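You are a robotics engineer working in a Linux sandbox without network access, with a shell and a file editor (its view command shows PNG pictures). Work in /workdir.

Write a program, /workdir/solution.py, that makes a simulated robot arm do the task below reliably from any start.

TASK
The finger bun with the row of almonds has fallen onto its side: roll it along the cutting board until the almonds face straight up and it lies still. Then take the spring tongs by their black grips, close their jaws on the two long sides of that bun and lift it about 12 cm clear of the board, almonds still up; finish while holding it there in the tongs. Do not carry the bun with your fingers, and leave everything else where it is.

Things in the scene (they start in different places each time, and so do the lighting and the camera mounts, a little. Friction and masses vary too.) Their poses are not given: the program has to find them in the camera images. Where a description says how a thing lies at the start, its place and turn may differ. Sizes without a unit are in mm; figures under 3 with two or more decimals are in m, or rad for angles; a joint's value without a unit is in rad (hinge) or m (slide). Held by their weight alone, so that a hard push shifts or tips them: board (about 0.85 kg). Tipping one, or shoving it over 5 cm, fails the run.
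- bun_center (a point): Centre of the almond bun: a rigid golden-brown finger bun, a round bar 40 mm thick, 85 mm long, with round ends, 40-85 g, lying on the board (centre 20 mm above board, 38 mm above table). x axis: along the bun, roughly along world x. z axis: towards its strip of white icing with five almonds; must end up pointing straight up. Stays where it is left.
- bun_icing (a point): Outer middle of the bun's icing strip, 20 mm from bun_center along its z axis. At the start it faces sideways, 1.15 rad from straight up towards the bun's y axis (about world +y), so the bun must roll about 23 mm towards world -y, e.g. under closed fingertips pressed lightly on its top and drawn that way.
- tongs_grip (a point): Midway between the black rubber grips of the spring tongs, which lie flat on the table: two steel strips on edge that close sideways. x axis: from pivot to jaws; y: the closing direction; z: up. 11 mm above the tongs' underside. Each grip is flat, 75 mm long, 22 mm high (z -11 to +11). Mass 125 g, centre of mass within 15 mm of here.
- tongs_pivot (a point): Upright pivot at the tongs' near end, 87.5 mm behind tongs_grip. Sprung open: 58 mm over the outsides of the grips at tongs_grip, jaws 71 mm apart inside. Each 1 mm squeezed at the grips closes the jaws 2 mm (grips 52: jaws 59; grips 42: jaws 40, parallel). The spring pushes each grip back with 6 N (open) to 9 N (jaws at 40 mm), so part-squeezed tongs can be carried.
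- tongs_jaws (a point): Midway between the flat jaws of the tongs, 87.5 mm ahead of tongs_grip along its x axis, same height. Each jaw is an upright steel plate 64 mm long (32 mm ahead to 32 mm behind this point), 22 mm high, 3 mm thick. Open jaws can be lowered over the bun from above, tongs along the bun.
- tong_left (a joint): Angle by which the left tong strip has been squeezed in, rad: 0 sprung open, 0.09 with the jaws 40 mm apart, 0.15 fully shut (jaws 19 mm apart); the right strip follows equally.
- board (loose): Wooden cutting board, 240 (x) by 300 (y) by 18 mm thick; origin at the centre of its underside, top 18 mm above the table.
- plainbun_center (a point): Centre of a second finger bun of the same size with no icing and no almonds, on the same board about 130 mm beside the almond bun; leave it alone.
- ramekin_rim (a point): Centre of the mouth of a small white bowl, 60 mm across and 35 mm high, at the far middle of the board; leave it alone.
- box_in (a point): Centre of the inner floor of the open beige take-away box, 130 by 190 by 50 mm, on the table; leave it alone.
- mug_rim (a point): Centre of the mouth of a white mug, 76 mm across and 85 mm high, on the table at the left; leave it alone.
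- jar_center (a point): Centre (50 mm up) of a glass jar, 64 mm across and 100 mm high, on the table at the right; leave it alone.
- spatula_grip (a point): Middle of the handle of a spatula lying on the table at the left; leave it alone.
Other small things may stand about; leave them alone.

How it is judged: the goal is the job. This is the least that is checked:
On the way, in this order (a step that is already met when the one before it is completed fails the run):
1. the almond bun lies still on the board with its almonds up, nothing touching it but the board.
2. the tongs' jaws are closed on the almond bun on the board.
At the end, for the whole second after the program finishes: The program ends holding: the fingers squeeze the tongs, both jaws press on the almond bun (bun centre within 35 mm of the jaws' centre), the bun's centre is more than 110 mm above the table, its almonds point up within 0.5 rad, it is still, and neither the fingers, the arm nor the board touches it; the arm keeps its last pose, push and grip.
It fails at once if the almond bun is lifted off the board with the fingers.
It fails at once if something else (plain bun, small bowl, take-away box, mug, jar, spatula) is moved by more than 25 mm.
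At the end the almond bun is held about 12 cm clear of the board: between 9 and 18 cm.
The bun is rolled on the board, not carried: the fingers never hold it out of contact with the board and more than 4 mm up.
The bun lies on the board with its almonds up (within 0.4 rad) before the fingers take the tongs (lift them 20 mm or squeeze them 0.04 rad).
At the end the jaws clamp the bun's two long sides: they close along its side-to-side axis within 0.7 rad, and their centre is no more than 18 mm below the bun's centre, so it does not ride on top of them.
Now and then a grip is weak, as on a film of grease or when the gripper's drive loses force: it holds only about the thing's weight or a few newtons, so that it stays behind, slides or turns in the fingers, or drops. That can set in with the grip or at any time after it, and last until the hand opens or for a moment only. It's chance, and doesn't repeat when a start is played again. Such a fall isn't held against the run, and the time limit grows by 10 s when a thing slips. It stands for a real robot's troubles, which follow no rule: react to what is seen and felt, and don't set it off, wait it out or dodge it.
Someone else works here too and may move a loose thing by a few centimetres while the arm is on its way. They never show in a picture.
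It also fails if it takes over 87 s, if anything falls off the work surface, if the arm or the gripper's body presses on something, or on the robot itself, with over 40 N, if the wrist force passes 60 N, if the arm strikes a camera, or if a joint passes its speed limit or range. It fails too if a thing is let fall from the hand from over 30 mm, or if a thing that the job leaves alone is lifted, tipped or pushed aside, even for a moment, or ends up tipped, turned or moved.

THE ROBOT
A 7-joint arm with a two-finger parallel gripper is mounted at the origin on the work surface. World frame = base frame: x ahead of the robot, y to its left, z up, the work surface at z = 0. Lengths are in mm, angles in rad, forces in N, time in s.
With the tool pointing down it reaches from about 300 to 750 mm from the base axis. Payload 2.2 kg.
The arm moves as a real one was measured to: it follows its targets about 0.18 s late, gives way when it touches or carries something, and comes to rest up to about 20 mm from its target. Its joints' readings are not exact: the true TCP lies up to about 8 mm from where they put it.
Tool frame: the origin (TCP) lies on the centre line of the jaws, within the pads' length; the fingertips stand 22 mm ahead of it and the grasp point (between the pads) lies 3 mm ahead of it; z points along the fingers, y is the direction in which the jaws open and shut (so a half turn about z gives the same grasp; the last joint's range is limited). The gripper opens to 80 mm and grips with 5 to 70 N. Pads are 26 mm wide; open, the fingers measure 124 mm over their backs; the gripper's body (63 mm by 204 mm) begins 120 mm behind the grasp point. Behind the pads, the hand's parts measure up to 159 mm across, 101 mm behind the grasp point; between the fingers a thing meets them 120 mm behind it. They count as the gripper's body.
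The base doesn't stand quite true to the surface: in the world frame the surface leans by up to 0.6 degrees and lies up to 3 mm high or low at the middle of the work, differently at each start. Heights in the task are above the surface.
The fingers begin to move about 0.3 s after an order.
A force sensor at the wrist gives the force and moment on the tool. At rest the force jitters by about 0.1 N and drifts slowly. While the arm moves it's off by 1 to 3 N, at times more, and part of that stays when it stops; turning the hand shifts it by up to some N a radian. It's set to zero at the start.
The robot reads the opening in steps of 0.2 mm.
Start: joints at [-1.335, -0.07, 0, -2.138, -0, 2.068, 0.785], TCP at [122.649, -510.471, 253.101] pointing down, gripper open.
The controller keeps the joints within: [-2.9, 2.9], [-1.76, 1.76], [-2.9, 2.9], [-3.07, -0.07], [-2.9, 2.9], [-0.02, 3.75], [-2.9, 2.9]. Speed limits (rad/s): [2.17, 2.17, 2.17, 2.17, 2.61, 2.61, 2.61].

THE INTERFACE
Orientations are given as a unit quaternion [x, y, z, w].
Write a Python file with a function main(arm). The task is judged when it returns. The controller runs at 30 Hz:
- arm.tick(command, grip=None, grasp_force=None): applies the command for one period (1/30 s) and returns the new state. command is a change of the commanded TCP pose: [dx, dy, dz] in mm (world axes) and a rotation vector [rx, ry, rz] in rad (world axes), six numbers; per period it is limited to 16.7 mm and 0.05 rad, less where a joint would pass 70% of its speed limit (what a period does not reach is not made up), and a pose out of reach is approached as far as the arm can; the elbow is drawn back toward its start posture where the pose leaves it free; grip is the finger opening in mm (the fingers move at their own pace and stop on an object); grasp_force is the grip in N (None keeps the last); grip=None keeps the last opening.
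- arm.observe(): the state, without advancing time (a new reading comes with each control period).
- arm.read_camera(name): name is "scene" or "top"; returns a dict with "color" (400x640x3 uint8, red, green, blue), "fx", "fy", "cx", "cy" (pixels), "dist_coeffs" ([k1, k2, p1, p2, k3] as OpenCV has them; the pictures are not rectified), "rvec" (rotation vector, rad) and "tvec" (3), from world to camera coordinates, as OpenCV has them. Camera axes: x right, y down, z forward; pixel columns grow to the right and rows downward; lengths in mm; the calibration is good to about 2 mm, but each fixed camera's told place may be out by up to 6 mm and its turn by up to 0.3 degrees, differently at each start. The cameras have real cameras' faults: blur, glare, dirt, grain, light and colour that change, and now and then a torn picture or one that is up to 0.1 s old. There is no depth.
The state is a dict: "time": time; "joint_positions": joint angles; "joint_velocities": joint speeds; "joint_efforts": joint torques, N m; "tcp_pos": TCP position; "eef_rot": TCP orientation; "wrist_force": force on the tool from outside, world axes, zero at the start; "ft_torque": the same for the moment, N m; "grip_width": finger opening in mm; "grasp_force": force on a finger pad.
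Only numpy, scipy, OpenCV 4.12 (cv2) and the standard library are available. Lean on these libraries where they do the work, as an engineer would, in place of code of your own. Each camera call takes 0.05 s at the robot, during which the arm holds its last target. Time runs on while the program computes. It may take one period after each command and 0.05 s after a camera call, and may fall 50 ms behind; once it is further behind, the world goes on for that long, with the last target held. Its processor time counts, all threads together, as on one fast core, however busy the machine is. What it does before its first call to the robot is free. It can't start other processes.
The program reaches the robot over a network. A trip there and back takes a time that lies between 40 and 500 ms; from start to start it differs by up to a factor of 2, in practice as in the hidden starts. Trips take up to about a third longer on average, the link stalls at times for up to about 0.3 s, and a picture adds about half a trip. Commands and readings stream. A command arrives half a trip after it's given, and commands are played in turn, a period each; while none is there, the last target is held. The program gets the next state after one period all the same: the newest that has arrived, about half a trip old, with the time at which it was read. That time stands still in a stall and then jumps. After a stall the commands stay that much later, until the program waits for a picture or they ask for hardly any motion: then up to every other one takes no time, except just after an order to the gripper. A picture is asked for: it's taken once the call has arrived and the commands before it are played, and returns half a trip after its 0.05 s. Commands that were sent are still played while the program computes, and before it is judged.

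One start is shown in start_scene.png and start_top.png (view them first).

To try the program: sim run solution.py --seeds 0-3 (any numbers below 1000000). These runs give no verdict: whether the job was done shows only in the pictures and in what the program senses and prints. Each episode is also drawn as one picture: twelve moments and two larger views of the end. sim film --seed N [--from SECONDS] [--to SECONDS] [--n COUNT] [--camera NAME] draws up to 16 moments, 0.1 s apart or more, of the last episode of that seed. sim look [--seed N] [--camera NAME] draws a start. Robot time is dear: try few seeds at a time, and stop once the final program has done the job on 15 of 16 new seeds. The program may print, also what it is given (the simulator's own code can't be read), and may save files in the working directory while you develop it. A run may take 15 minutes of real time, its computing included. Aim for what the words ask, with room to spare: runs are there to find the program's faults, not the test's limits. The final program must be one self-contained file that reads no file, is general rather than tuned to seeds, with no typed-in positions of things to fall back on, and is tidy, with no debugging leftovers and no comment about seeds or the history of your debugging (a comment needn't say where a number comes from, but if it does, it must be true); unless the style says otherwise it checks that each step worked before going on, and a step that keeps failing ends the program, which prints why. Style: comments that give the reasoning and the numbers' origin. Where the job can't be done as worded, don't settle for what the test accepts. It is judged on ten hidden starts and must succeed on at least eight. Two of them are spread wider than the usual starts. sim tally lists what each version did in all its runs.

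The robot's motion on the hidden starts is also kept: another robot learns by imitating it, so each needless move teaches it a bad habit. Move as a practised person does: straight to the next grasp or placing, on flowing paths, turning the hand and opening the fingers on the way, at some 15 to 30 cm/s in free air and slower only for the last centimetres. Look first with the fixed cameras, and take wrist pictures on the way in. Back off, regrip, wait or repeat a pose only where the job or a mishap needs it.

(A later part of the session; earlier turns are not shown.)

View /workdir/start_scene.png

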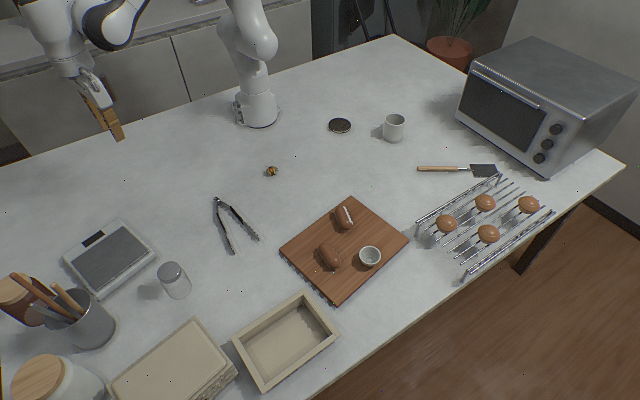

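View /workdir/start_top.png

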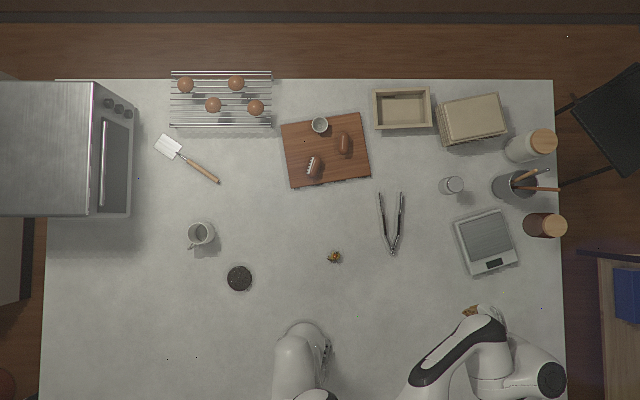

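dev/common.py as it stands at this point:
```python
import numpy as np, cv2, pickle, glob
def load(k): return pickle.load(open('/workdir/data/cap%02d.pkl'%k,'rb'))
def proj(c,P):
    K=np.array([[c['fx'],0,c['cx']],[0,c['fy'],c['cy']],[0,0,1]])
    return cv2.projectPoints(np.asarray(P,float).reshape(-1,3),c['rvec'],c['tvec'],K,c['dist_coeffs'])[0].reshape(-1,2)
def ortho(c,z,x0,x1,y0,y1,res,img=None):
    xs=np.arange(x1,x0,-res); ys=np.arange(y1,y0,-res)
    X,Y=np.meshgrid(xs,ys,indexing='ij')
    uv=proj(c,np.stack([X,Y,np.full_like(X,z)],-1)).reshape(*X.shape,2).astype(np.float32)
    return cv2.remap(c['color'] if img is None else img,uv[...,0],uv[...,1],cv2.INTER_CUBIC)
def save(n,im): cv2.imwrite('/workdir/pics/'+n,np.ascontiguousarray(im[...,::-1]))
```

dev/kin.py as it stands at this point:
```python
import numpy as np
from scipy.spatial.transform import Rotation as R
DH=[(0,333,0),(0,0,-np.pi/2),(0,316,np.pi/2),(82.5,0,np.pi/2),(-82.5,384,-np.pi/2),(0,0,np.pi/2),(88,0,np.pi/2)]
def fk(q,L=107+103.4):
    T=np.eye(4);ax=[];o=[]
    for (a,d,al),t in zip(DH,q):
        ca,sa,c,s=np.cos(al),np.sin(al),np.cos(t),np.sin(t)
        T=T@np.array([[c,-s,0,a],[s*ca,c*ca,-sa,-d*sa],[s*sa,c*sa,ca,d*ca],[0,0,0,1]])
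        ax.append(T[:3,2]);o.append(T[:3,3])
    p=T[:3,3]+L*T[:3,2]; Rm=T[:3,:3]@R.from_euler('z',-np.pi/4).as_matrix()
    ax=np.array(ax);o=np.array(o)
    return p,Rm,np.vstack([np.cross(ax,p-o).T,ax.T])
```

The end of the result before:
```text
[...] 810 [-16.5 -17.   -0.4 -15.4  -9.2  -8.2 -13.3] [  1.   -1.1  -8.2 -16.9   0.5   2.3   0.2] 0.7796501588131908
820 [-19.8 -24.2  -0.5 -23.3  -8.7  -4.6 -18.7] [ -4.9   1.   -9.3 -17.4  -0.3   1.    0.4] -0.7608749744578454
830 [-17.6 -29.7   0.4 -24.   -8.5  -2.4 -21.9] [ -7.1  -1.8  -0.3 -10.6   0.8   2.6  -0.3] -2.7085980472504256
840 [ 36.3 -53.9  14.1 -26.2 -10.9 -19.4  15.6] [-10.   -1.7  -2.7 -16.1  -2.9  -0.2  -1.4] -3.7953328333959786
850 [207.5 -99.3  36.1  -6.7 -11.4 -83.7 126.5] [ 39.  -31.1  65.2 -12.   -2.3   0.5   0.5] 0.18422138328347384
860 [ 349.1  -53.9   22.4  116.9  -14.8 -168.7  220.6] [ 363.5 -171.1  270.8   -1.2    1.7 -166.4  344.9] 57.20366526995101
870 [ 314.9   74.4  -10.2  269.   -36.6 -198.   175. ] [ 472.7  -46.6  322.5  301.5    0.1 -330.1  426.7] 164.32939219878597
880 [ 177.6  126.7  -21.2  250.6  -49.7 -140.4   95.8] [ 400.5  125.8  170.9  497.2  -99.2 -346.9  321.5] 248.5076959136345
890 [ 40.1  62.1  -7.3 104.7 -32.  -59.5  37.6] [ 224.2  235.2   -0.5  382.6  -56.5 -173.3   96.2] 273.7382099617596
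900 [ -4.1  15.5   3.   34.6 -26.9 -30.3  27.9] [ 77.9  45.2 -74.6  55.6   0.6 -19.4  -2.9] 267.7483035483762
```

```bash
cd /workdir/dev; cat > id2.py <<'E'
from common import *
from kin import *
np.set_printoptions(precision=2,suppress=True,linewidth=200)
log,pics=pickle.load(open('../data/probe.pkl','rb'))
q0=np.array([-1.335,-0.07,0,-2.138,0,2.068,0.785])
Q=np.array([s['joint_positions'] for _,_,s in log]);V=np.array([s['joint_velocities'] for _,_,s in log])
def ik(al):
  q=q0.copy();out=[]
  for i,(p,qt,s) in enumerate(log):
    for it in range(2):
        pp,Rm,J=fk(q,290.3); e=np.r_[p-pp,(R.from_quat(qt)*R.from_matrix(Rm).inv()).as_rotvec()]
        Jp=np.linalg.pinv(J); q=q+Jp@e
        if it==0: q=q+al*(np.eye(7)-Jp@J)@(q0-q)
    out.append(q)
  return np.array(out)
for al in (0.005,.01,.015,.02): print(al,ik(al)[[60,80,140,200,260,400,600,870,900],2])
print(Q[[60,80,140,200,260,400,600,870,900],2])
C=ik(.012)
Kq=np.diag([40,30,50,25,35,25,10.]);
for kx in (750,):
 Kx=np.diag([kx]*3+[15]*3)
 for i in list(range(70,110,10))+list(range(360,830,10)):
    J=fk(Q[i],107)[2];J[:3]/=1000
    print(i,(J.T@Kx@J+Kq)@(C[i-4]-Q[i]),(V[i-2:i+3].mean(0)*1000).round(),log[i][2]['joint_efforts'])
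E
python3 id2.py
```

```text
0.005 [0.38 0.38 0.39 0.4  0.4  0.35 0.37 0.7  0.71]
0.01 [0.38 0.38 0.39 0.4  0.4  0.35 0.37 0.7  0.7 ]
0.015 [0.38 0.38 0.39 0.4  0.4  0.36 0.37 0.69 0.69]
0.02 [0.38 0.38 0.4  0.41 0.4  0.36 0.37 0.69 0.68]
[ 0.27  0.27  0.14  0.08  0.05 -0.01 -0.01  0.16  0.27]
70 [-2.77  0.18  5.8   3.43 -1.27  1.11 -0.81] [106.  80.   0.  11. -30.  59. -10.] [ -0.45 -25.2   -1.17  21.28  -0.43   3.1   -0.51]
80 [-5.44 -0.39  4.99  3.25 -1.    0.98 -0.54] [ 78.   1. -89.   5.  -0.   0. -18.] [  0.24 -24.92  -1.02  20.8   -0.47   3.01  -0.51]
90 [-6.38 -0.31  6.69  3.15 -1.01  0.95 -0.51] [ 84.  -0. -81.  -1.  -0.  -1.  -0.] [  0.22 -25.16  -1.01  20.84  -0.44   3.03  -0.51]
100 [-8.14 -0.28  8.84  3.12 -1.01  0.94 -0.51] [ 1. -1. -2.  0. -1.  1. -2.] [  0.23 -25.45  -0.99  20.84  -0.42   3.03  -0.51]
360 [-17.77   1.47  16.69  -1.67  -2.59   0.38  -0.06] [-14.  58. -12. -76.   0. 123.  -5.] [ -1.13 -27.18  -0.77  17.32  -0.16   3.13  -0.51]
370 [-17.33   0.34  17.21  -0.36  -2.62   0.45  -0.08] [ 0.  0.  1. -1.  1.  2.  1.] [ -1.24 -26.66  -0.76  16.58  -0.16   3.08  -0.5 ]
380 [-17.35   0.71  17.23  -0.58  -2.72   0.44  -0.06] [ 0.  1. -0. -0. -1.  0.  0.] [ -1.28 -26.65  -0.65  16.57  -0.17   3.07  -0.51]
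390 [-17.46   2.39  17.01  -1.64  -3.13   0.31   0.01] [-1. 19. -0. -5. -0. 28.  0.] [ -1.29 -25.92  -0.54  16.16  -0.18   3.07  -0.5 ]
400 [-17.39   2.56  16.96  -1.66  -3.53   0.26   0.09] [-0. 37. -1. -0. -0. 36. -2.] [ -1.29 -26.31  -0.43  16.1   -0.19   3.08  -0.51]
410 [-17.32   2.68  16.88  -1.72  -3.95   0.21   0.17] [-0. 35.  1. -0. -1. 33.  1.] [ -1.3  -26.5   -0.34  15.93  -0.19   3.08  -0.51]
420 [-17.26   2.89  16.75  -1.8   -4.37   0.16   0.26] [ 0. 29.  0. -1.  0. 27.  0.] [ -1.3  -26.82  -0.26  15.87  -0.2    3.07  -0.51]
430 [-17.28   3.64  16.5   -2.2   -4.81   0.11   0.35] [-0. 29. -0. -1.  0. 30.  0.] [ -1.3  -26.69  -0.2   15.65  -0.2    3.07  -0.51]
440 [-17.18   3.68  16.35  -2.15  -5.26   0.05   0.44] [-2. 36.  0.  0.  0. 34. -1.] [ -1.3  -27.    -0.12  15.56  -0.22   3.09  -0.5 ]
450 [-17.21   4.66  16.02  -2.65  -5.72  -0.01   0.54] [ 0. -0. -2. -1. -1. -0. -1.] [ -1.33 -26.16  -0.08  15.11  -0.21   3.16  -0.51]
460 [-17.35   6.38  15.53  -3.52  -6.19  -0.07   0.63] [-1. -1.  0. -4.  0. 10. -1.] [ -1.36 -25.12  -0.04  14.71  -0.22   3.24  -0.51]
470 [-17.46   8.05  15.01  -4.25  -6.67  -0.15   0.73] [-0.  1.  0. -5.  0.  9.  1.] [ -1.39 -24.15  -0.02  14.36  -0.22   3.29  -0.51]
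480 [-17.56   9.71  14.46  -4.97  -7.14  -0.22   0.83] [-1.  1.  2. -4.  1.  8.  1.] [ -1.4  -23.22   0.01  14.03  -0.23   3.35  -0.51]
490 [-17.57   9.66  14.54  -4.86  -7.16  -0.29   0.83] [ 2.  1. -0.  0.  1.  1. -1.] [ -1.42 -22.49   0.03  13.76  -0.24   3.41  -0.5 ]
500 [-17.62   9.68  14.58  -4.86  -7.18  -0.29   0.83] [ 1.  1. -0. -0. -1. -1. -0.] [ -1.44 -22.49   0.05  13.76  -0.24   3.41  -0.51]
510 [-17.65   9.68  14.61  -4.86  -7.19  -0.3    0.84] [-0. -0.  0.  1.  0. -0. -1.] [ -1.47 -22.49   0.07  13.77  -0.25   3.41  -0.51]
520 [-17.67   9.52  14.71  -4.78  -7.16  -0.3    0.83] [-1.  0. -1. -2. -1. -0. -0.] [ -1.47 -22.54   0.07  13.78  -0.26   3.41  -0.5 ]
530 [-17.62   7.87  15.35  -3.96  -6.73  -0.29   0.74] [ 1. -2.  1.  1.  1.  0. -1.] [ -1.48 -23.27   0.09  14.07  -0.26   3.3   -0.5 ]
540 [-17.45   4.47  16.56  -2.22  -5.83  -0.27   0.55] [ 1. -3. -0.  0. -0. -1.  0.] [ -1.48 -25.21   0.1   14.89  -0.27   3.02  -0.51]
550 [-17.2    0.58  17.75  -0.12  -4.8   -0.25   0.34] [-1. -3. -1.  0. -1. -3.  1.] [ -1.46 -27.41   0.13  15.85  -0.27   2.67  -0.5 ]
560 [-16.97  -2.15  18.49   1.42  -4.07  -0.22   0.2 ] [-2. -4.  0.  1. -0. -0.  0.] [ -1.41 -29.14   0.18  16.67  -0.29   2.39  -0.51]
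570 [-16.69  -2.42  18.83   1.44  -3.87  -0.39   0.14] [  0. -14.  -1.  -0.  -0.   1.  -0.] [ -1.27 -29.23   0.29  16.68  -0.3    2.13  -0.51]
580 [-16.71  -1.96  18.76   1.07  -3.86  -0.51   0.14] [-1. -1.  1. -0.  1.  1. -1.] [ -1.29 -29.19   0.29  16.67  -0.3    2.1   -0.52]
590 [-16.7   -1.96  18.74   1.07  -3.86  -0.51   0.14] [ 0. -1. -0.  0.  0. -1. -1.] [ -1.29 -29.18   0.29  16.65  -0.31   2.1   -0.51]
600 [-15.63  -1.98  19.82   0.31  -3.82  -0.6    0.2 ] [-0. -1. 10. -0. -1.  1. -1.] [ -0.95 -29.22   0.55  16.31  -0.32   2.08  -0.44]
610 [-15.24  -2.    19.98  -0.53  -3.65  -0.7    0.34] [-0. -1. 16.  2. -0.  1. -0.] [ -0.69 -29.23   0.48  15.69  -0.28   2.04  -0.26]
620 [-14.76  -2.01  20.24  -1.29  -3.5   -0.78   0.47] [  0.  -6.  14. -10.  -2.  -0.   0.] [ -0.37 -29.23   0.5   15.28  -0.26   2.02  -0.11]
630 [-14.28  -2.12  20.49  -1.29  -3.35  -0.69   0.6 ] [ -1. -15.  15. -20.  -0.  -1.  -0.] [ -0.03 -29.03   0.51  15.32  -0.22   2.11   0.05]
640 [-13.83  -2.18  20.76  -1.21  -3.2   -0.58   0.73] [  6. -15.  10. -21.  -0.   1.  -0.] [  0.27 -28.82   0.54  15.28  -0.18   2.18   0.21]
650 [-13.51  -2.22  21.16  -1.34  -3.04  -0.53   0.86] [ 16. -16.   4. -17.   1.  -2.  -1.] [  0.23 -28.67   0.52  15.26  -0.13   2.23   0.37]
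660 [-15.64  -2.17  19.03  -0.02  -2.92  -0.3    0.89] [-0. -2.  1. -2. -0.  1.  0.] [ -0.1  -28.44   0.14  15.4   -0.05   2.27   0.41]
670 [-16.9   -2.15  17.66   0.79  -2.95  -0.2    0.84] [ 0.  0. -0. -0. -1.  0.  1.] [ -0.81 -28.42  -0.68  15.95   0.02   2.31   0.34]
680 [-17.79  -2.14  16.78   1.62  -3.04  -0.1    0.74] [ -0.  -0. -17.   1.  -2.  -0.   0.] [ -1.17 -28.39  -0.88  16.48   0.03   2.36   0.18]
690 [-18.33  -2.12  16.37   2.45  -3.17  -0.     0.62] [ -5.   0. -11.  -0.   0.   0.  -0.] [ -1.33 -28.35  -0.88  16.91  -0.     2.38   0.05]
700 [-18.22  -1.96  16.44   3.07  -3.39   0.03   0.45] [-10.  -1.  -5.   7.   0.  -1.   0.] [ -1.32 -28.18  -0.9   17.29  -0.07   2.35  -0.15]
710 [-18.35  -1.4   16.2    3.03  -3.57  -0.12   0.3 ] [-14.  -2.  -6.  11.   1.   1.   1.] [ -1.3  -27.86  -0.88  17.31  -0.14   2.23  -0.34]
720 [-16.57  -0.76  17.78   3.26  -4.    -0.26   0.28] [-7. -0. -1. 13. -0. -1. -1.] [ -1.1  -27.54  -0.7   17.43  -0.19   2.09  -0.45]
730 [-15.72   0.07  18.49   3.2   -4.28  -0.46   0.36] [ -1.  -0.  -1.  19.   1. -11.  -1.] [ -0.71 -27.12  -0.25  17.51  -0.23   1.98  -0.37]
740 [-14.89   0.89  19.16   3.12  -4.55  -0.53   0.45] [  1.  -0.  -0.  22.   0. -17.  -0.] [ -0.25 -26.75   0.23  17.61  -0.28   1.99  -0.32]
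750 [-14.16   1.63  19.71   2.93  -4.8   -0.6    0.55] [ -0.  13.   6.  28.   0. -11.   2.] [  0.14 -26.64   0.52  17.72  -0.3    1.99  -0.24]
760 [-13.83   1.69  19.74   2.92  -4.96  -0.63   0.69] [  5.  24.   6.  33.  -0. -11.   0.] [  0.24 -27.03   0.5   17.78  -0.27   1.99  -0.13]
770 [-13.7    1.79  19.75   2.86  -5.1   -0.66   0.83] [ 10.  21.   4.  34.  -1. -11.  -0.] [  0.21 -27.32   0.5   17.84  -0.23   1.99  -0.01]
780 [-15.22   1.82  18.45   0.61  -4.77  -0.93   0.84] [ 3. 13.  1. 15. -1. -5.  1.] [  0.05 -27.63   0.36  17.66  -0.18   1.97   0.06]
790 [-16.17   1.65  17.68  -0.56  -4.5   -1.01   0.76] [-1.  0.  1. -1.  0. -3. -1.] [ -0.4  -27.73  -0.11  16.99  -0.14   1.99  -0.01]
800 [-17.1    1.54  16.92  -1.72  -4.23  -1.08   0.68] [-1. -0. -0.  1. -0. -3.  1.] [ -0.88 -27.82  -0.58  16.23  -0.09   1.98  -0.07]
810 [-17.92   1.25  16.29  -2.57  -3.97  -1.09   0.59] [ -0.  -1.  -7. -14.  -0.   1.   0.] [ -1.3  -28.11  -0.91  15.8   -0.07   2.06  -0.14]
820 [-18.52   0.74  15.92  -3.07  -3.73  -1.02   0.48] [ -5.   1.  -9. -17.  -0.   1.   0.] [ -1.35 -28.38  -0.88  15.81  -0.08   2.17  -0.19]
```

```bash
cd /workdir/dev; cat > id3.py <<'E'
from common import *
from kin import *
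np.set_printoptions(precision=2,suppress=True,linewidth=200)
log,pics=pickle.load(open('../data/probe.pkl','rb'))
q0=np.array([-1.335,-0.07,0,-2.138,0,2.068,0.785])
Q=np.array([s['joint_positions'] for _,_,s in log]);V=np.array([s['joint_velocities'] for _,_,s in log]);T=np.array([s['time'] for _,_,s in log]);E=np.array([s['joint_efforts'] for _,_,s in log])
def ik(al):
  q=q0.copy();out=[]
  for i,(p,qt,s) in enumerate(log):
    for it in range(2):
        pp,Rm,J=fk(q,290.3); e=np.r_[p-pp,(R.from_quat(qt)*R.from_matrix(Rm).inv()).as_rotvec()]
        Jp=np.linalg.pinv(J); q=q+Jp@e
        if it==0: q=q+al*(np.eye(7)-Jp@J)[:,2]*(-q[2])
    out.append(q)
  return np.array(out)
idx=[60,80,140,200,260,400,600,870,900]
for al in (.01,.02,.03,.04): print(al,ik(al)[idx,2])
print(Q[idx,2])
C=ik(.025)
# regress, for moving joints in free air: K e = D v + f sgn v + b
free=np.r_[5:95,100:149,153:200,256:325,332:372,380:440,565:len(Q)]
Js=np.array([fk(q,107)[2] for q in Q]);Js[:,:3]/=1000
Kq=np.array([40,30,50,25,35,25,10.]);Dq=np.array([4,6,5,5,3,2,1.])
for kx in (0,400,750):
 for d in (6,8,10):
  K=np.einsum('nki,k,nkj->nij',Js,np.array([kx]*3+[15*(kx>0)]*3),Js)+np.diag(Kq)
  tau=np.einsum('nij,nj->ni',K,np.roll(C,d,0)-Q); kv=np.einsum('nij,nj->ni',K,V)
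  o=[]
  for j in (1,3,5,6):
    m=free[abs(V[free,j])>.01]
    A=np.c_[kv[m,j],V[m,j],np.sign(V[m,j]),np.ones(len(m))]
    if kx==0: A[:,1]=0
    x=np.linalg.lstsq(A,tau[m,j],rcond=None)[0]; o.append((x,round(np.std(A@x-tau[m,j])/K[m,j,j].mean()*1000,1)))
  print(kx,d,*o)
E
python3 id3.py
```

```text
0.01 [0.33 0.3  0.23 0.18 0.13 0.04 0.02 0.31 0.3 ]
0.02 [ 0.29  0.24  0.14  0.08  0.04 -0.01  0.    0.28  0.24]
0.03 [ 0.25  0.19  0.08  0.04  0.01 -0.01  0.    0.26  0.19]
0.04 [ 0.22  0.15  0.05  0.02  0.   -0.01  0.    0.24  0.15]
[ 0.27  0.27  0.14  0.08  0.05 -0.01 -0.01  0.16  0.27]
0 6 (array([ 0.23, -0.  ,  0.54, -0.3 ]), np.float64(20.3)) (array([0.28, 0.  , 0.43, 0.31]), np.float64(20.9)) (array([ 0.23, -0.  ,  0.58, -0.32]), np.float64(15.4)) (array([0.11, 0.  , 0.41, 0.09]), np.float64(21.8))
0 8 (array([ 0.21, -0.  ,  0.52, -0.35]), np.float64(16.7)) (array([0.23, 0.  , 0.4 , 0.31]), np.float64(15.6)) (array([ 0.17, -0.  ,  0.56, -0.33]), np.float64(12.7)) (array([0.04, 0.  , 0.42, 0.1 ]), np.float64(23.2))
0 10 (array([ 0.17, -0.  ,  0.49, -0.38]), np.float64(14.2)) (array([0.17, 0.  , 0.37, 0.31]), np.float64(12.9)) (array([ 0.1 , -0.  ,  0.55, -0.34]), np.float64(11.6)) (array([-0.03,  0.  ,  0.44,  0.1 ]), np.float64(24.4))
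400 6 (array([ 0.17,  3.9 ,  1.23, -1.52]), np.float64(7.7)) (array([  0.35, -10.03,   0.79,   1.71]), np.float64(10.2)) (array([ 0.18, -0.18,  0.58,  0.13]), np.float64(2.2)) (array([ 0.2 , -2.07,  0.7 , -0.02]), np.float64(12.2))
400 8 (array([ 0.11,  4.74,  1.17, -1.56]), np.float64(6.0)) (array([ 0.22, -2.47,  0.8 ,  1.67]), np.float64(8.3)) (array([ 0.13, -0.29,  0.58,  0.11]), np.float64(1.7)) (array([ 0.13, -2.09,  0.71, -0.03]), np.float64(14.6))
400 10 (array([ 0.06,  5.12,  1.12, -1.58]), np.float64(5.1)) (array([0.09, 3.9 , 0.81, 1.63]), np.float64(7.3)) (array([ 0.08, -0.35,  0.58,  0.1 ]), np.float64(1.4)) (array([ 0.07, -2.1 ,  0.73, -0.04]), np.float64(16.5))
750 6 (array([ 0.2 ,  4.02,  1.82, -2.59]), np.float64(8.0)) (array([  0.34, -14.76,   1.21,   2.9 ]), np.float64(10.0)) (array([ 0.22, -0.85,  0.44,  0.46]), np.float64(6.1)) (array([ 0.2 , -2.07,  0.7 , -0.02]), np.float64(12.2))
750 8 (array([ 0.14,  4.75,  1.75, -2.62]), np.float64(6.4)) (array([ 0.22, -4.53,  1.22,  2.84]), np.float64(8.2)) (array([ 0.18, -0.73,  0.45,  0.42]), np.float64(4.4)) (array([ 0.13, -2.09,  0.71, -0.03]), np.float64(14.6))
750 10 (array([ 0.08,  4.98,  1.67, -2.64]), np.float64(5.6)) (array([0.1 , 4.14, 1.23, 2.79]), np.float64(7.3)) (array([ 0.13, -0.62,  0.46,  0.4 ]), np.float64(3.3)) (array([ 0.07, -2.1 ,  0.73, -0.04]), np.float64(16.5))
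```

```bash
cd /workdir/dev; cat >> id3.py <<'E'
C=ik(.02)
K=np.einsum('nki,k,nkj->nij',Js,np.array([400]*3+[15]*3),Js)+np.diag(Kq)
tau=np.einsum('nij,nj->ni',K,np.roll(C,8,0)-Q); kv=np.einsum('nij,nj->ni',K,V)
for i in list(range(10,110,8))+list(range(250,440,10))+list(range(560,905,8)):
    print(i,tau[i]-.13*kv[i],(V[i-2:i+3].mean(0)*1000).round())
E
python3 id3.py | tail -n +15
```

```text
10 [ 0.07 -0.31  0.07  0.41 -0.    0.13 -0.  ] [ 0. -0. -0.  0.  1.  0. -1.]
18 [ 1.87 -0.98  2.04 -0.36  0.03  0.49 -0.46] [ 34.   1.  21. -47.  -1.  -1.  -0.]
26 [ 1.71 -3.1   1.92 -0.94  0.12  0.65 -0.79] [ 164.  -45.  123. -249.    1.  175.  -75.]
34 [ 1.81 -2.73  2.08 -1.31  0.66  0.66 -0.95] [ 306. -133.  216. -437.    6.  305. -134.]
42 [ 0.78 -1.83  1.28 -0.62  0.53  0.69 -0.97] [ 418.  -30.  274. -394.   55.  380. -131.]
50 [ 0.85  1.24  1.52 -0.03  0.4   0.78 -1.06] [ 421.   54.  259. -238.    5.  338.  -70.]
58 [-1.24  0.73 -0.31  0.69 -0.46  0.61 -0.74] [322. 238. 147. -11.   0. 250. -51.]
66 [-1.44 -0.66 -0.23  2.59 -0.84  0.64 -0.57] [192. 150.  11.   1. -37. 135. -22.]
74 [-0.76 -0.33 -0.86  2.24 -0.83  0.69 -0.54] [ 67.  21. -34.  15.  -7.   7. -13.]
82 [-0.18 -0.07  0.04  2.04 -0.85  0.63 -0.53] [ 80.   0. -90.   3.  -0.  -1. -13.]
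90 [-0.46 -0.07  0.12  2.09 -0.84  0.66 -0.54] [ 84.  -0. -81.  -1.  -0.  -1.  -0.]
98 [-0.96 -0.08  0.89  2.08 -0.84  0.66 -0.54] [ 1. -0. -1.  0. -1.  1. -1.]
106 [-0.93 -0.03  0.42  1.99 -0.68  0.61 -0.24] [  47.    0.  -44.    0.    1.    1. -110.]
250 [-0.41 -0.07  0.19  2.05 -0.68  0.64 -0.54] [ 3.  1. -3.  0.  1. -0. -1.]
260 [-0.25 -0.11  0.12  2.09 -0.63  0.66 -0.44] [  7.  -0. -13.   2.   0.   0.  -0.]
270 [ 0.6  -0.13  0.88  2.1  -0.83  0.66 -0.8 ] [ 11.   1. -16.   1.  -1.   0. 592.]
280 [ 1.02 -0.16  1.25  2.15 -1.46  0.67 -2.18] [  22.   -0.  -17.   -0.   -2.    0. 1281.]
290 [ 1.08 -0.15  1.16  2.14 -1.39  0.66 -2.03] [  17.   -1.  -16.    0.    1.    1. 1445.]
300 [ 0.7  -0.13  0.66  2.1  -1.02  0.66 -1.29] [  10.    1.  -13.   -1.    0.    0. 1008.]
310 [ 0.01 -0.16 -0.16  2.12 -0.34  0.67  0.12] [  3.   1.  -7.   1.  -1.   0. 323.]
320 [ 0.03 -0.1  -0.25  2.09 -0.21  0.67  0.46] [ 1.  0. -2. -0.  0. -2. 16.]
330 [ 0.02 -0.09 -0.32  2.06 -0.2   0.65  0.47] [-1. -1. -0. -0.  0.  1. -0.]
340 [ 0.15 -0.26 -0.13  1.57 -0.23  0.62  0.4 ] [ -1.  43. -17.  -3.   0.  47.  -0.]
350 [-0.23 -1.75  0.39  1.93 -0.47  0.43 -0.17] [   1.  133.  -64. -209.    0.  332.   -0.]
360 [-1.08 -1.46 -0.18  1.32 -0.51  0.68 -0.53] [-14.  58. -12. -76.   0. 123.  -5.]
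370 [-1.32 -0.58 -0.4   0.36 -0.47  0.72 -0.52] [ 0.  0.  1. -1.  1.  2.  1.]
380 [-1.3  -0.6  -0.29  0.39 -0.49  0.75 -0.54] [ 0.  1. -0. -0. -1.  0.  0.]
390 [-1.22 -0.03 -0.17  0.06 -0.51  0.65 -0.55] [-1. 19. -0. -5. -0. 28.  0.]
400 [-1.3  -0.26 -0.19  0.25 -0.49  0.68 -0.53] [-0. 37. -1. -0. -0. 36. -2.]
410 [-1.29 -0.26 -0.16  0.26 -0.49  0.69 -0.54] [-0. 35.  1. -0. -1. 33.  1.]
420 [-1.22 -0.22 -0.03  0.3  -0.5   0.72 -0.55] [ 0. 29.  0. -1.  0. 27.  0.]
430 [-1.23  0.24 -0.02  0.07 -0.5   0.73 -0.55] [-0. 29. -0. -1.  0. 30.  0.]
560 [-1.2  -1.84  0.27  1.21 -0.54  0.04 -0.55] [-2. -4.  0.  1. -0. -0.  0.]
568 [-1.08 -2.29  0.37  1.35 -0.56 -0.19 -0.54] [ -1. -15.   0.  -0.  -0.  -0.  -2.]
576 [-1.05 -2.25  0.4   1.24 -0.59 -0.3  -0.56] [-1. -5.  0.  0.  1. -1. -0.]
584 [-1.15 -2.25  0.3   1.23 -0.56 -0.31 -0.55] [ 1. -0.  1.  1.  0.  0.  1.]
592 [-1.12 -2.26  0.35  1.27 -0.56 -0.29 -0.54] [ 0. -0.  1.  0.  0. -0.  0.]
600 [-0.9  -2.3   0.47  1.01 -0.56 -0.32 -0.48] [-0. -1. 10. -0. -1.  1. -1.]
608 [-0.75 -2.3   0.34  0.49 -0.53 -0.37 -0.34] [-0. -1. 16.  1.  0.  1. -0.]
616 [-0.46 -2.33  0.41  0.07 -0.51 -0.39 -0.22] [-0. -1. 15. -0. -0.  0. -1.]
624 [-0.2  -2.37  0.43  0.01 -0.49 -0.34 -0.11] [ -1. -12.  15. -17.   1.   1.   1.]
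632 [-0.01 -2.32  0.33  0.02 -0.45 -0.27  0.03] [ -0. -17.  14. -20.  -1.  -0.  -0.]
640 [ 0.26 -2.37  0.46  0.09 -0.44 -0.19  0.16] [  6. -15.  10. -21.  -0.   1.  -0.]
648 [ 0.16 -2.31  0.39  0.02 -0.36 -0.14  0.31] [ 16. -15.   5. -18.   1.  -1.  -1.]
656 [ 0.17 -2.34  0.38  0.08 -0.3  -0.08  0.43] [  8. -12.   2. -13.  -0.   0.   1.]
664 [-0.29 -2.24 -0.16  0.35 -0.27 -0.11  0.33] [ 0. -0.  0.  2. -1.  0.  0.]
672 [-0.9  -2.27 -0.85  0.86 -0.2  -0.05  0.27] [-1.  0. -1. -1. -1.  0.  2.]
680 [-1.07 -2.12 -0.83  1.17 -0.23 -0.07  0.14] [ -0.  -0. -17.   1.  -2.  -0.   0.]
688 [-1.24 -2.17 -0.84  1.7  -0.26  0.    0.01] [ -3.  -1. -12.   0.   0.   0.  -0.]
696 [-1.1  -2.08 -0.73  2.08 -0.34  0.02 -0.17] [-11.  -1.  -7.   3.   0.  -2.   1.]
704 [-1.27 -1.83 -0.9   2.07 -0.35 -0.09 -0.28] [-13.  -0.  -6.  12.   0.   1.   0.]
712 [-1.19 -1.42 -0.84  2.02 -0.41 -0.21 -0.43] [-14.  -1.  -6.  11.   0.  -0.   1.]
720 [-0.85 -1.14 -0.5   2.15 -0.47 -0.3  -0.46] [-7. -0. -1. 13. -0. -1. -1.]
728 [-0.55 -0.65 -0.13  2.06 -0.49 -0.46 -0.41] [ 0.  0. -1. 17.  0. -6. -0.]
736 [-0.18 -0.31  0.22  2.11 -0.53 -0.42 -0.36] [  1.  -0.   0.  21.  -0. -16.  -1.]
744 [ 0.24  0.14  0.6   2.05 -0.57 -0.44 -0.31] [ -0.   2.   1.  22.  -0. -17.  -1.]
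752 [ 0.4   0.14  0.63  2.13 -0.57 -0.44 -0.24] [  1.  19.   9.  30.  -0. -10.   1.]
760 [ 0.48  0.04  0.63  2.16 -0.53 -0.43 -0.15] [  5.  24.   6.  33.  -0. -11.   0.]
768 [ 0.42  0.12  0.59  2.06 -0.51 -0.46 -0.04] [ 10.  20.   4.  34.  -0. -12.  -1.]
776 [ 0.37  0.07  0.54  1.97 -0.48 -0.45  0.02] [  8.  21.   3.  32.  -2. -11.  -0.]
784 [-0.04 -0.15  0.12  1.45 -0.45 -0.42 -0.03] [ 0.  3.  1.  0.  0. -2.  0.]
792 [-0.45 -0.14 -0.3   0.73 -0.38 -0.45 -0.06] [-1.  0.  1.  1. -0. -3. -0.]
800 [-0.85 -0.2  -0.66  0.05 -0.35 -0.47 -0.11] [-1. -0. -0.  1. -0. -3.  1.]
808 [-1.2  -0.47 -0.97 -0.28 -0.31 -0.4  -0.16] [-0. -1. -5. -9.  0.  0.  1.]
816 [-1.25 -0.98 -0.88 -0.18 -0.35 -0.22 -0.25] [ -4.   0.  -9. -17.   0.   1.   0.]
824 [-1.22 -1.47 -0.9  -0.12 -0.38 -0.05 -0.35] [ -9.   1.  -5. -16.  -0.   2.  -0.]
832 [-1.39 -1.72 -1.04 -0.41 -0.4   0.01 -0.42] [ -8.  -0.  -2. -13.   0.   0.  -1.]
840 [-0.61 -2.28 -0.28  0.05 -0.51  0.18 -0.49] [-10.  -1.  -2. -15.  -1.  -1.  -1.]
848 [ 5.31 -3.81  5.53  0.27 -1.33 -0.16 -0.43] [ 11. -15.  31.  -6.  -0.  -1.   0.]
856 [ 9.34 -5.11  9.64  1.68 -1.49 -0.72  0.42] [ 240. -115.  186.   -8.   -1.  -91.  145.]
864 [ 8.23 -4.32  8.61  6.07 -1.46 -0.5   0.22] [ 434. -181.  319.   47.   -0. -218.  420.]
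872 [10.23 -2.95 10.22  9.99 -2.35 -0.33  0.03] [ 469.  -29.  310.  337.   -7. -341.  419.]
880 [ 3.57  1.55  3.58  6.53 -1.58 -0.34  0.12] [ 397.  127.  166.  494.  -97. -344.  313.]
888 [ 0.55  0.86  0.89  3.91 -1.06 -0.45  0.3 ] [ 270.  247.   21.  439.  -75. -212.  140.]
896 [-1.11 -0.43 -1.56  1.88 -0.9  -0.45  0.47] [ 90. 116. -17. 166.  -6. -67.  15.]
904 [-0.06 -0.57 -0.08  2.19 -0.73 -0.4   0.35] [ 77.   7. -91.  12.  -1.  -6.   0.]
```

```bash
cd /workdir/dev; cat > vis.py <<'E'
import numpy as np, cv2
from scipy.optimize import least_squares
from scipy.special import expit
BOARD_TOP=18.; BUN_R=20.; BUN_HALF=22.5
G=dict(L=32.,w=11.,h=21.,pitch=12.,aw=8.,ah=22.,slant=0.,blur=.33,al=3.)
class Picture:
    def __init__(s,c):
        s.rgb=cv2.medianBlur(c['color'],1).astype(np.float32)
        s.K=np.array([[c['fx'],0,c['cx']],[0,c['fy'],c['cy']],[0,0,1.]]); s.dist=np.array(c['dist_coeffs'],float)
        s.R=cv2.Rodrigues(np.array(c['rvec'],float))[0]; s.eye=-s.R.T@np.array(c['tvec'],float)
    def project(s,P):
        P=np.asarray(P,float); c=(P-s.eye)@s.R.T; xy=c[...,:2]/c[...,2:]
        r2=(xy**2).sum(-1,keepdims=True); k1,k2,p1,p2,k3=s.dist
        return xy*(1+r2*(k1+r2*(k2+r2*k3)))*s.K[[0,1],[0,1]]+s.K[:2,2]
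    def rays(s,uv):
        xy=cv2.undistortPoints(np.asarray(uv,float).reshape(-1,1,2),s.K,s.dist).reshape(-1,2)
        d=np.c_[xy,np.ones(len(xy))]@s.R
        return d/np.linalg.norm(d,axis=1,keepdims=True)
    def on_plane(s,uv,z):
        d=s.rays(uv); return s.eye+d*((z-s.eye[2])/d[:,2:])
    def mm_per_px(s,p): return (s.R@(p-s.eye))[2]/s.K[0,0]
    def plan(s,img,centre,half,res):
        k=np.arange(-round(half/res),round(half/res)+1)*res
        X,Y=np.meshgrid(k,k); P=np.stack([X,Y,0*X],-1)+centre
        uv=s.project(P).astype(np.float32)
        return cv2.remap(img,uv,None,cv2.INTER_LINEAR),P
def axes(yaw):
    c,s=np.cos(yaw),np.sin(yaw); return np.array([[c,-s,0],[s,c,0],[0,0,1]])
def capsule(o,d):
    """offset from the axis segment to the closest point of each line"""
    n2=d[:,1]**2+d[:,2]**2
    t=-(o[...,1]*d[:,1]+o[...,2]*d[:,2])/n2
    x=o[...,0]+t*d[:,0]
    r=o-np.clip(x,-BUN_HALF,BUN_HALF)[:,None]*[1,0,0]
    return r-(r*d).sum(1,keepdims=True)*d,x
class Patch:
    def __init__(s,pic,pose,z0):
        c=np.r_[pose[:2],z0+38]; s.pic=pic; s.px=pic.mm_per_px(c); s.z0=z0
        u=np.round(pic.project(c)).astype(int); k=np.arange(-24,25)
        uv=np.stack(np.meshgrid(k,k),-1).reshape(-1,2)+u; d=pic.rays(uv); A=axes(pose[2])
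        keep=np.linalg.norm(capsule((pic.eye-c)@A,d@A)[0],axis=1)<BUN_R+11
        s.uv=uv[keep]; s.d=d[keep]; s.rgb=pic.rgb[s.uv[:,1],s.uv[:,0]]; s.ground=pic.on_plane(s.uv,z0+18)
        s.w=np.ones(len(s.uv)); s.ramp=(s.uv-u)/20; s.sigma=1.
    def basis(s,p):
        x,y,yaw,roll,lx,ly=p; c=np.array([x,y,s.z0+38]); A=axes(yaw)
        o=(s.pic.eye-c)@A; d=s.d@A; e=G['blur']*s.px
        off,xa=capsule(o,d); r=np.linalg.norm(off,axis=1)
        body=expit((BUN_R-r)/e)
        n=off/np.maximum(r,BUN_R)[:,None]; n=n-d*np.sqrt(np.clip(1-(n*n).sum(1),0,1)+.02)[:,None]
        l=np.array([lx,ly,1.])@A; l/=np.linalg.norm(l)
        shadow=expit((BUN_R-np.linalg.norm(capsule((s.ground-c)@A,np.tile(l,(len(d),1)))[0],axis=1))/2.)
        m=np.hypot(d[:,1],d[:,2]); across=(o[2]*d[:,1]-o[1]*d[:,2])/m
        a=np.arctan2(o[1],o[2]); rel=roll-a; cs,sn=np.cos(rel),np.sin(rel)
        w,h=G['w'],G['h']; b=np.sqrt(BUN_R**2-w*w)
        cy,cz=np.array([-w,w,-w,w]),np.array([h,h,b,b])
        S=cy*cs+cz*sn; D=cz*cs-cy*sn
        S=np.where(D>0,S,np.sign(sn)*np.maximum(np.abs(S),BUN_R))
        lo,hi=S.min(),S.max()
        depth=np.clip((h-across*sn)/max(cs,.2),0,np.sqrt(np.maximum(h*h+w*w-across**2,0)))
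        along=xa-depth*d[:,0]/m; ex=e/m
        span=expit((G['L']-np.abs(along))/ex)
        icing=(expit((hi-across)/e)-expit((lo-across)/e))*span
        ya=across-G['ah']*sn; half=np.hypot(G['aw']*cs,G['al']*sn)
        band=(expit((half-ya)/e)-expit((-half-ya)/e))*span
        band=band*(1-body*expit(-(cs+.1)*10))
        ph=2*np.pi*(xa-(G['ah']*cs-ya*sn*cs)*d[:,0]/m)/G['pitch']
        board=(1-body)*(1-icing); body=body*(1-icing)
        return np.column_stack([board,board*shadow,board[:,None]*s.ramp,body,body[:,None]*n,body*np.maximum(n@l,0),icing,band,band*np.cos(ph),band*np.sin(ph)])
    def solve(s,p):
        B=s.basis(p); Bw=B*s.w[:,None]
        co=np.linalg.solve(Bw.T@Bw+1e-2*np.eye(B.shape[1]),Bw.T@(s.rgb*s.w[:,None]))
        s.co=co; return B@co
    def res(s,p): return ((s.solve(p)-s.rgb)*s.w[:,None]).ravel()/s.sigma
    def reweight(s,p):
        r=np.linalg.norm(s.solve(p)-s.rgb,axis=1); s.sigma=np.median(r); s.w=1/np.sqrt(1+(r/(2*s.sigma))**2)
def find_icing(top):
    rgb,P=top.plan(top.rgb,np.array([550,0,50.]),450,3.)
    b=cv2.GaussianBlur(rgb,(0,0),1)
    wood=((b[...,0]-b[...,2])/(b[...,0]+b[...,2]+1))
    wood=(wood-np.median(wood)>.08).astype(np.uint8)
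    n,lab,st,_=cv2.connectedComponentsWithStats(cv2.morphologyEx(wood,cv2.MORPH_OPEN,np.ones((5,5))))
    sc=[st[i,4]*((wood[lab==i]).mean()) if st[i,4]<12000 else 0 for i in range(1,n)]
    i=1+np.argmax(sc); hull=cv2.convexHull(cv2.findNonZero((lab==i).astype(np.uint8)))
    inside=cv2.erode(cv2.fillConvexPoly(np.zeros_like(wood),hull,1),np.ones((3,3)))
    white=rgb[...,2]-cv2.morphologyEx(rgb[...,2],cv2.MORPH_OPEN,np.ones((11,11)))
    best=None
    for yaw in np.arange(-np.pi/2,np.pi/2,.13):
        k=np.arange(-15,16)*3.; X,Y=np.meshgrid(k,k); u=X*np.cos(yaw)+Y*np.sin(yaw); v=Y*np.cos(yaw)-X*np.sin(yaw)
        t=((abs(u)<31)&(abs(v)<6))*1.; ring=((abs(u)<44)&(abs(v)<32)&((abs(v)>15)|(abs(u)>37)))*1.
        sc=cv2.filter2D(rgb[...,2],-1,t/t.sum()-2*ring/ring.sum())+np.median(rgb[...,2][inside>0])
        sc=sc*inside; j=np.unravel_index(sc.argmax(),sc.shape)
        if best is None or sc[j]>best[0]: best=(sc[j],P[j],yaw)
    return best
def fit(pics,p0,z0=0,rounds=2):
    p=np.array(p0,float); sh=np.zeros(2*(len(pics)-1))
    for r in range(rounds):
        P=[Patch(pic,p[:4]+np.r_[(np.r_[0,0,sh])[2*i:2*i+2],0,0],z0) for i,pic in enumerate(pics)]
        def own(v,i): return v[:6]+np.r_[(np.r_[0,0,v[6:]])[2*i:2*i+2],0,0,0,0]
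        v=np.r_[p,sh]
        for i,q in enumerate(P): q.reweight(own(v,i))
        f=lambda v: np.concatenate([q.res(own(v,i)) for i,q in enumerate(P)]+[v[4:6]])
        o=least_squares(f,v,x_scale=[1,1,.03,.05,.1,.1]+[1]*len(sh),max_nfev=8,ftol=1e-3); v=o.x; p=v[:6]; sh=v[6:]
    return v,P,[own(v,i) for i in range(len(P))]
def first(top):
    sc,c,yaw=find_icing(top); res=[]
    for roll in (-1.1,0,1.1):
        p=np.r_[c[:2]-axes(yaw)[:2,1]*17*np.sin(roll),yaw,roll]
        q=Patch(top,np.r_[c[:2],yaw],0)
        L=[(a,b) for a in(-.7,0,.7) for b in (-.7,0,.7)]
        l=min(L,key=lambda l:(q.res(np.r_[p,l])**2).sum())
        res.append(((q.res(np.r_[p,l])**2).sum(),np.r_[p,l]))
    return sc,[round(r[0]/1000) for r in res],min(res,key=lambda r:r[0])[1]
E
cat > t1.py <<'E'
from common import *
from vis import *
import time
np.set_printoptions(precision=2,suppress=True,linewidth=200)
ims=[];out=[]
for k in range(16):
    d=load(k); top=Picture(d['top'][0]); sc=Picture(d['scene'][0])
    t=time.time(); s,r,p=first(top); t1=time.time()
    v,P,o=fit([top],p,rounds=3); t2=time.time()
    v2,P,o=fit([top,sc],v,rounds=3)
    print(k,round(s),r,v,v2,round(t1-t,2),round(t2-t1,2)); out.append(o)
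    for q,pp in zip(P,o):
        for val in (q.rgb,q.solve(pp)):
            im=np.zeros((36,36,3),np.uint8); u=np.clip(q.uv-q.uv.mean(0).astype(int)+18,0,35); im[u[:,1],u[:,0]]=np.clip(val*1.3,0,255); ims.append(cv2.resize(im,None,fx=6,fy=6,interpolation=cv2.INTER_NEAREST))
pickle.dump(out,open('../data/fits.pkl','wb'))
save('a.png',np.vstack([np.hstack(ims[i:i+8]) for i in range(0,64,8)]))
E
OMP_NUM_THREADS=1 python3 t1.py
```

View /workdir/pics/a.png

```text
0 58 [197, 247, 88] [517.06 112.93   0.87   1.19   0.1   -0.8 ] [517.01 112.92   0.87   1.19   0.11  -0.92  -2.83  -0.85] 0.15 0.04
1 83 [633, 605, 244] [524.68  79.82  -0.57   1.15  -0.84   0.3 ] [524.74  79.95  -0.58   1.15  -0.87   0.33   0.19  -5.48] 0.15 0.04
2 89 [246, 377, 218] [610.54 105.94  -0.27   1.23  -0.37  -0.75] [610.49 105.71  -0.27   1.28  -0.48  -0.74  -8.21   3.88] 0.15 0.04
3 85 [394, 418, 297] [572.96  43.43   0.3    1.22  -0.28  -0.58] [573.1   43.69   0.3    1.21  -0.32  -0.62   2.53   1.5 ] 0.14 0.04
4 37 [249, 249, 186] [510.84 -46.9   -1.06   1.2   -0.61  -0.13] [510.27 -47.15  -1.06   1.25  -0.61  -0.22  -4.85   0.58] 0.14 0.04
5 109 [541, 605, 239] [554.62  65.79   0.13   1.2    0.02  -0.79] [554.52  65.87   0.13   1.21  -0.06  -0.93   2.28  -1.87] 0.15 0.03
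6 82 [668, 651, 505] [447.9  198.85   0.63   1.35   0.59  -0.36] [448.04 198.63   0.63   1.39   0.49  -0.39   3.94   3.29] 0.15 0.05
7 70 [338, 425, 311] [540.39 -70.8    0.25   1.22   1.02   0.12] [540.22 -70.61   0.25   1.21   0.93   0.13  -2.37   2.75] 0.15 0.04
8 53 [234, 291, 152] [547.67 187.38   0.17   1.14  -0.23  -0.95] [547.68 187.46   0.18   1.14  -0.29  -1.49   1.26   1.63] 0.15 0.04
9 128 [744, 919, 628] [542.49 207.68   0.72   1.22   0.15  -0.76] [542.17 207.61   0.7    1.21   0.11  -0.72  -2.58  -2.78] 0.14 0.03
10 90 [469, 460, 200] [621.64  -9.69  -0.06   1.17   0.24  -0.65] [621.72  -9.99  -0.06   1.2    0.36  -0.53   0.21   1.99] 0.15 0.03
11 68 [536, 577, 293] [495.11 101.     0.06   1.21  -0.17  -0.61] [494.38 101.05   0.05   1.21  -0.21  -0.55   3.26   0.45] 0.14 0.04
12 50 [679, 648, 385] [482.09 106.22   0.28   1.11   0.41  -1.73] [482.28 106.36   0.28   1.11   0.82  -2.21   1.15  -3.32] 0.16 0.04
13 71 [406, 427, 296] [582.93  71.35  -0.67   1.21  -0.82   0.07] [582.7   70.72  -0.67   1.26  -0.99   0.15  -2.1    1.78] 0.15 0.04
14 55 [357, 375, 235] [493.15  53.18   0.44   1.15   1.99  -1.12] [493.16  53.18   0.44   1.16   2.14  -1.15   0.39   0.01] 0.15 0.04
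15 41 [740, 663, 637] [665.14  26.73   1.04   0.84   0.85   0.43] [665.39  27.34   1.08   0.81   1.3    0.93  -0.61   1.55] 0.15 0.04
```

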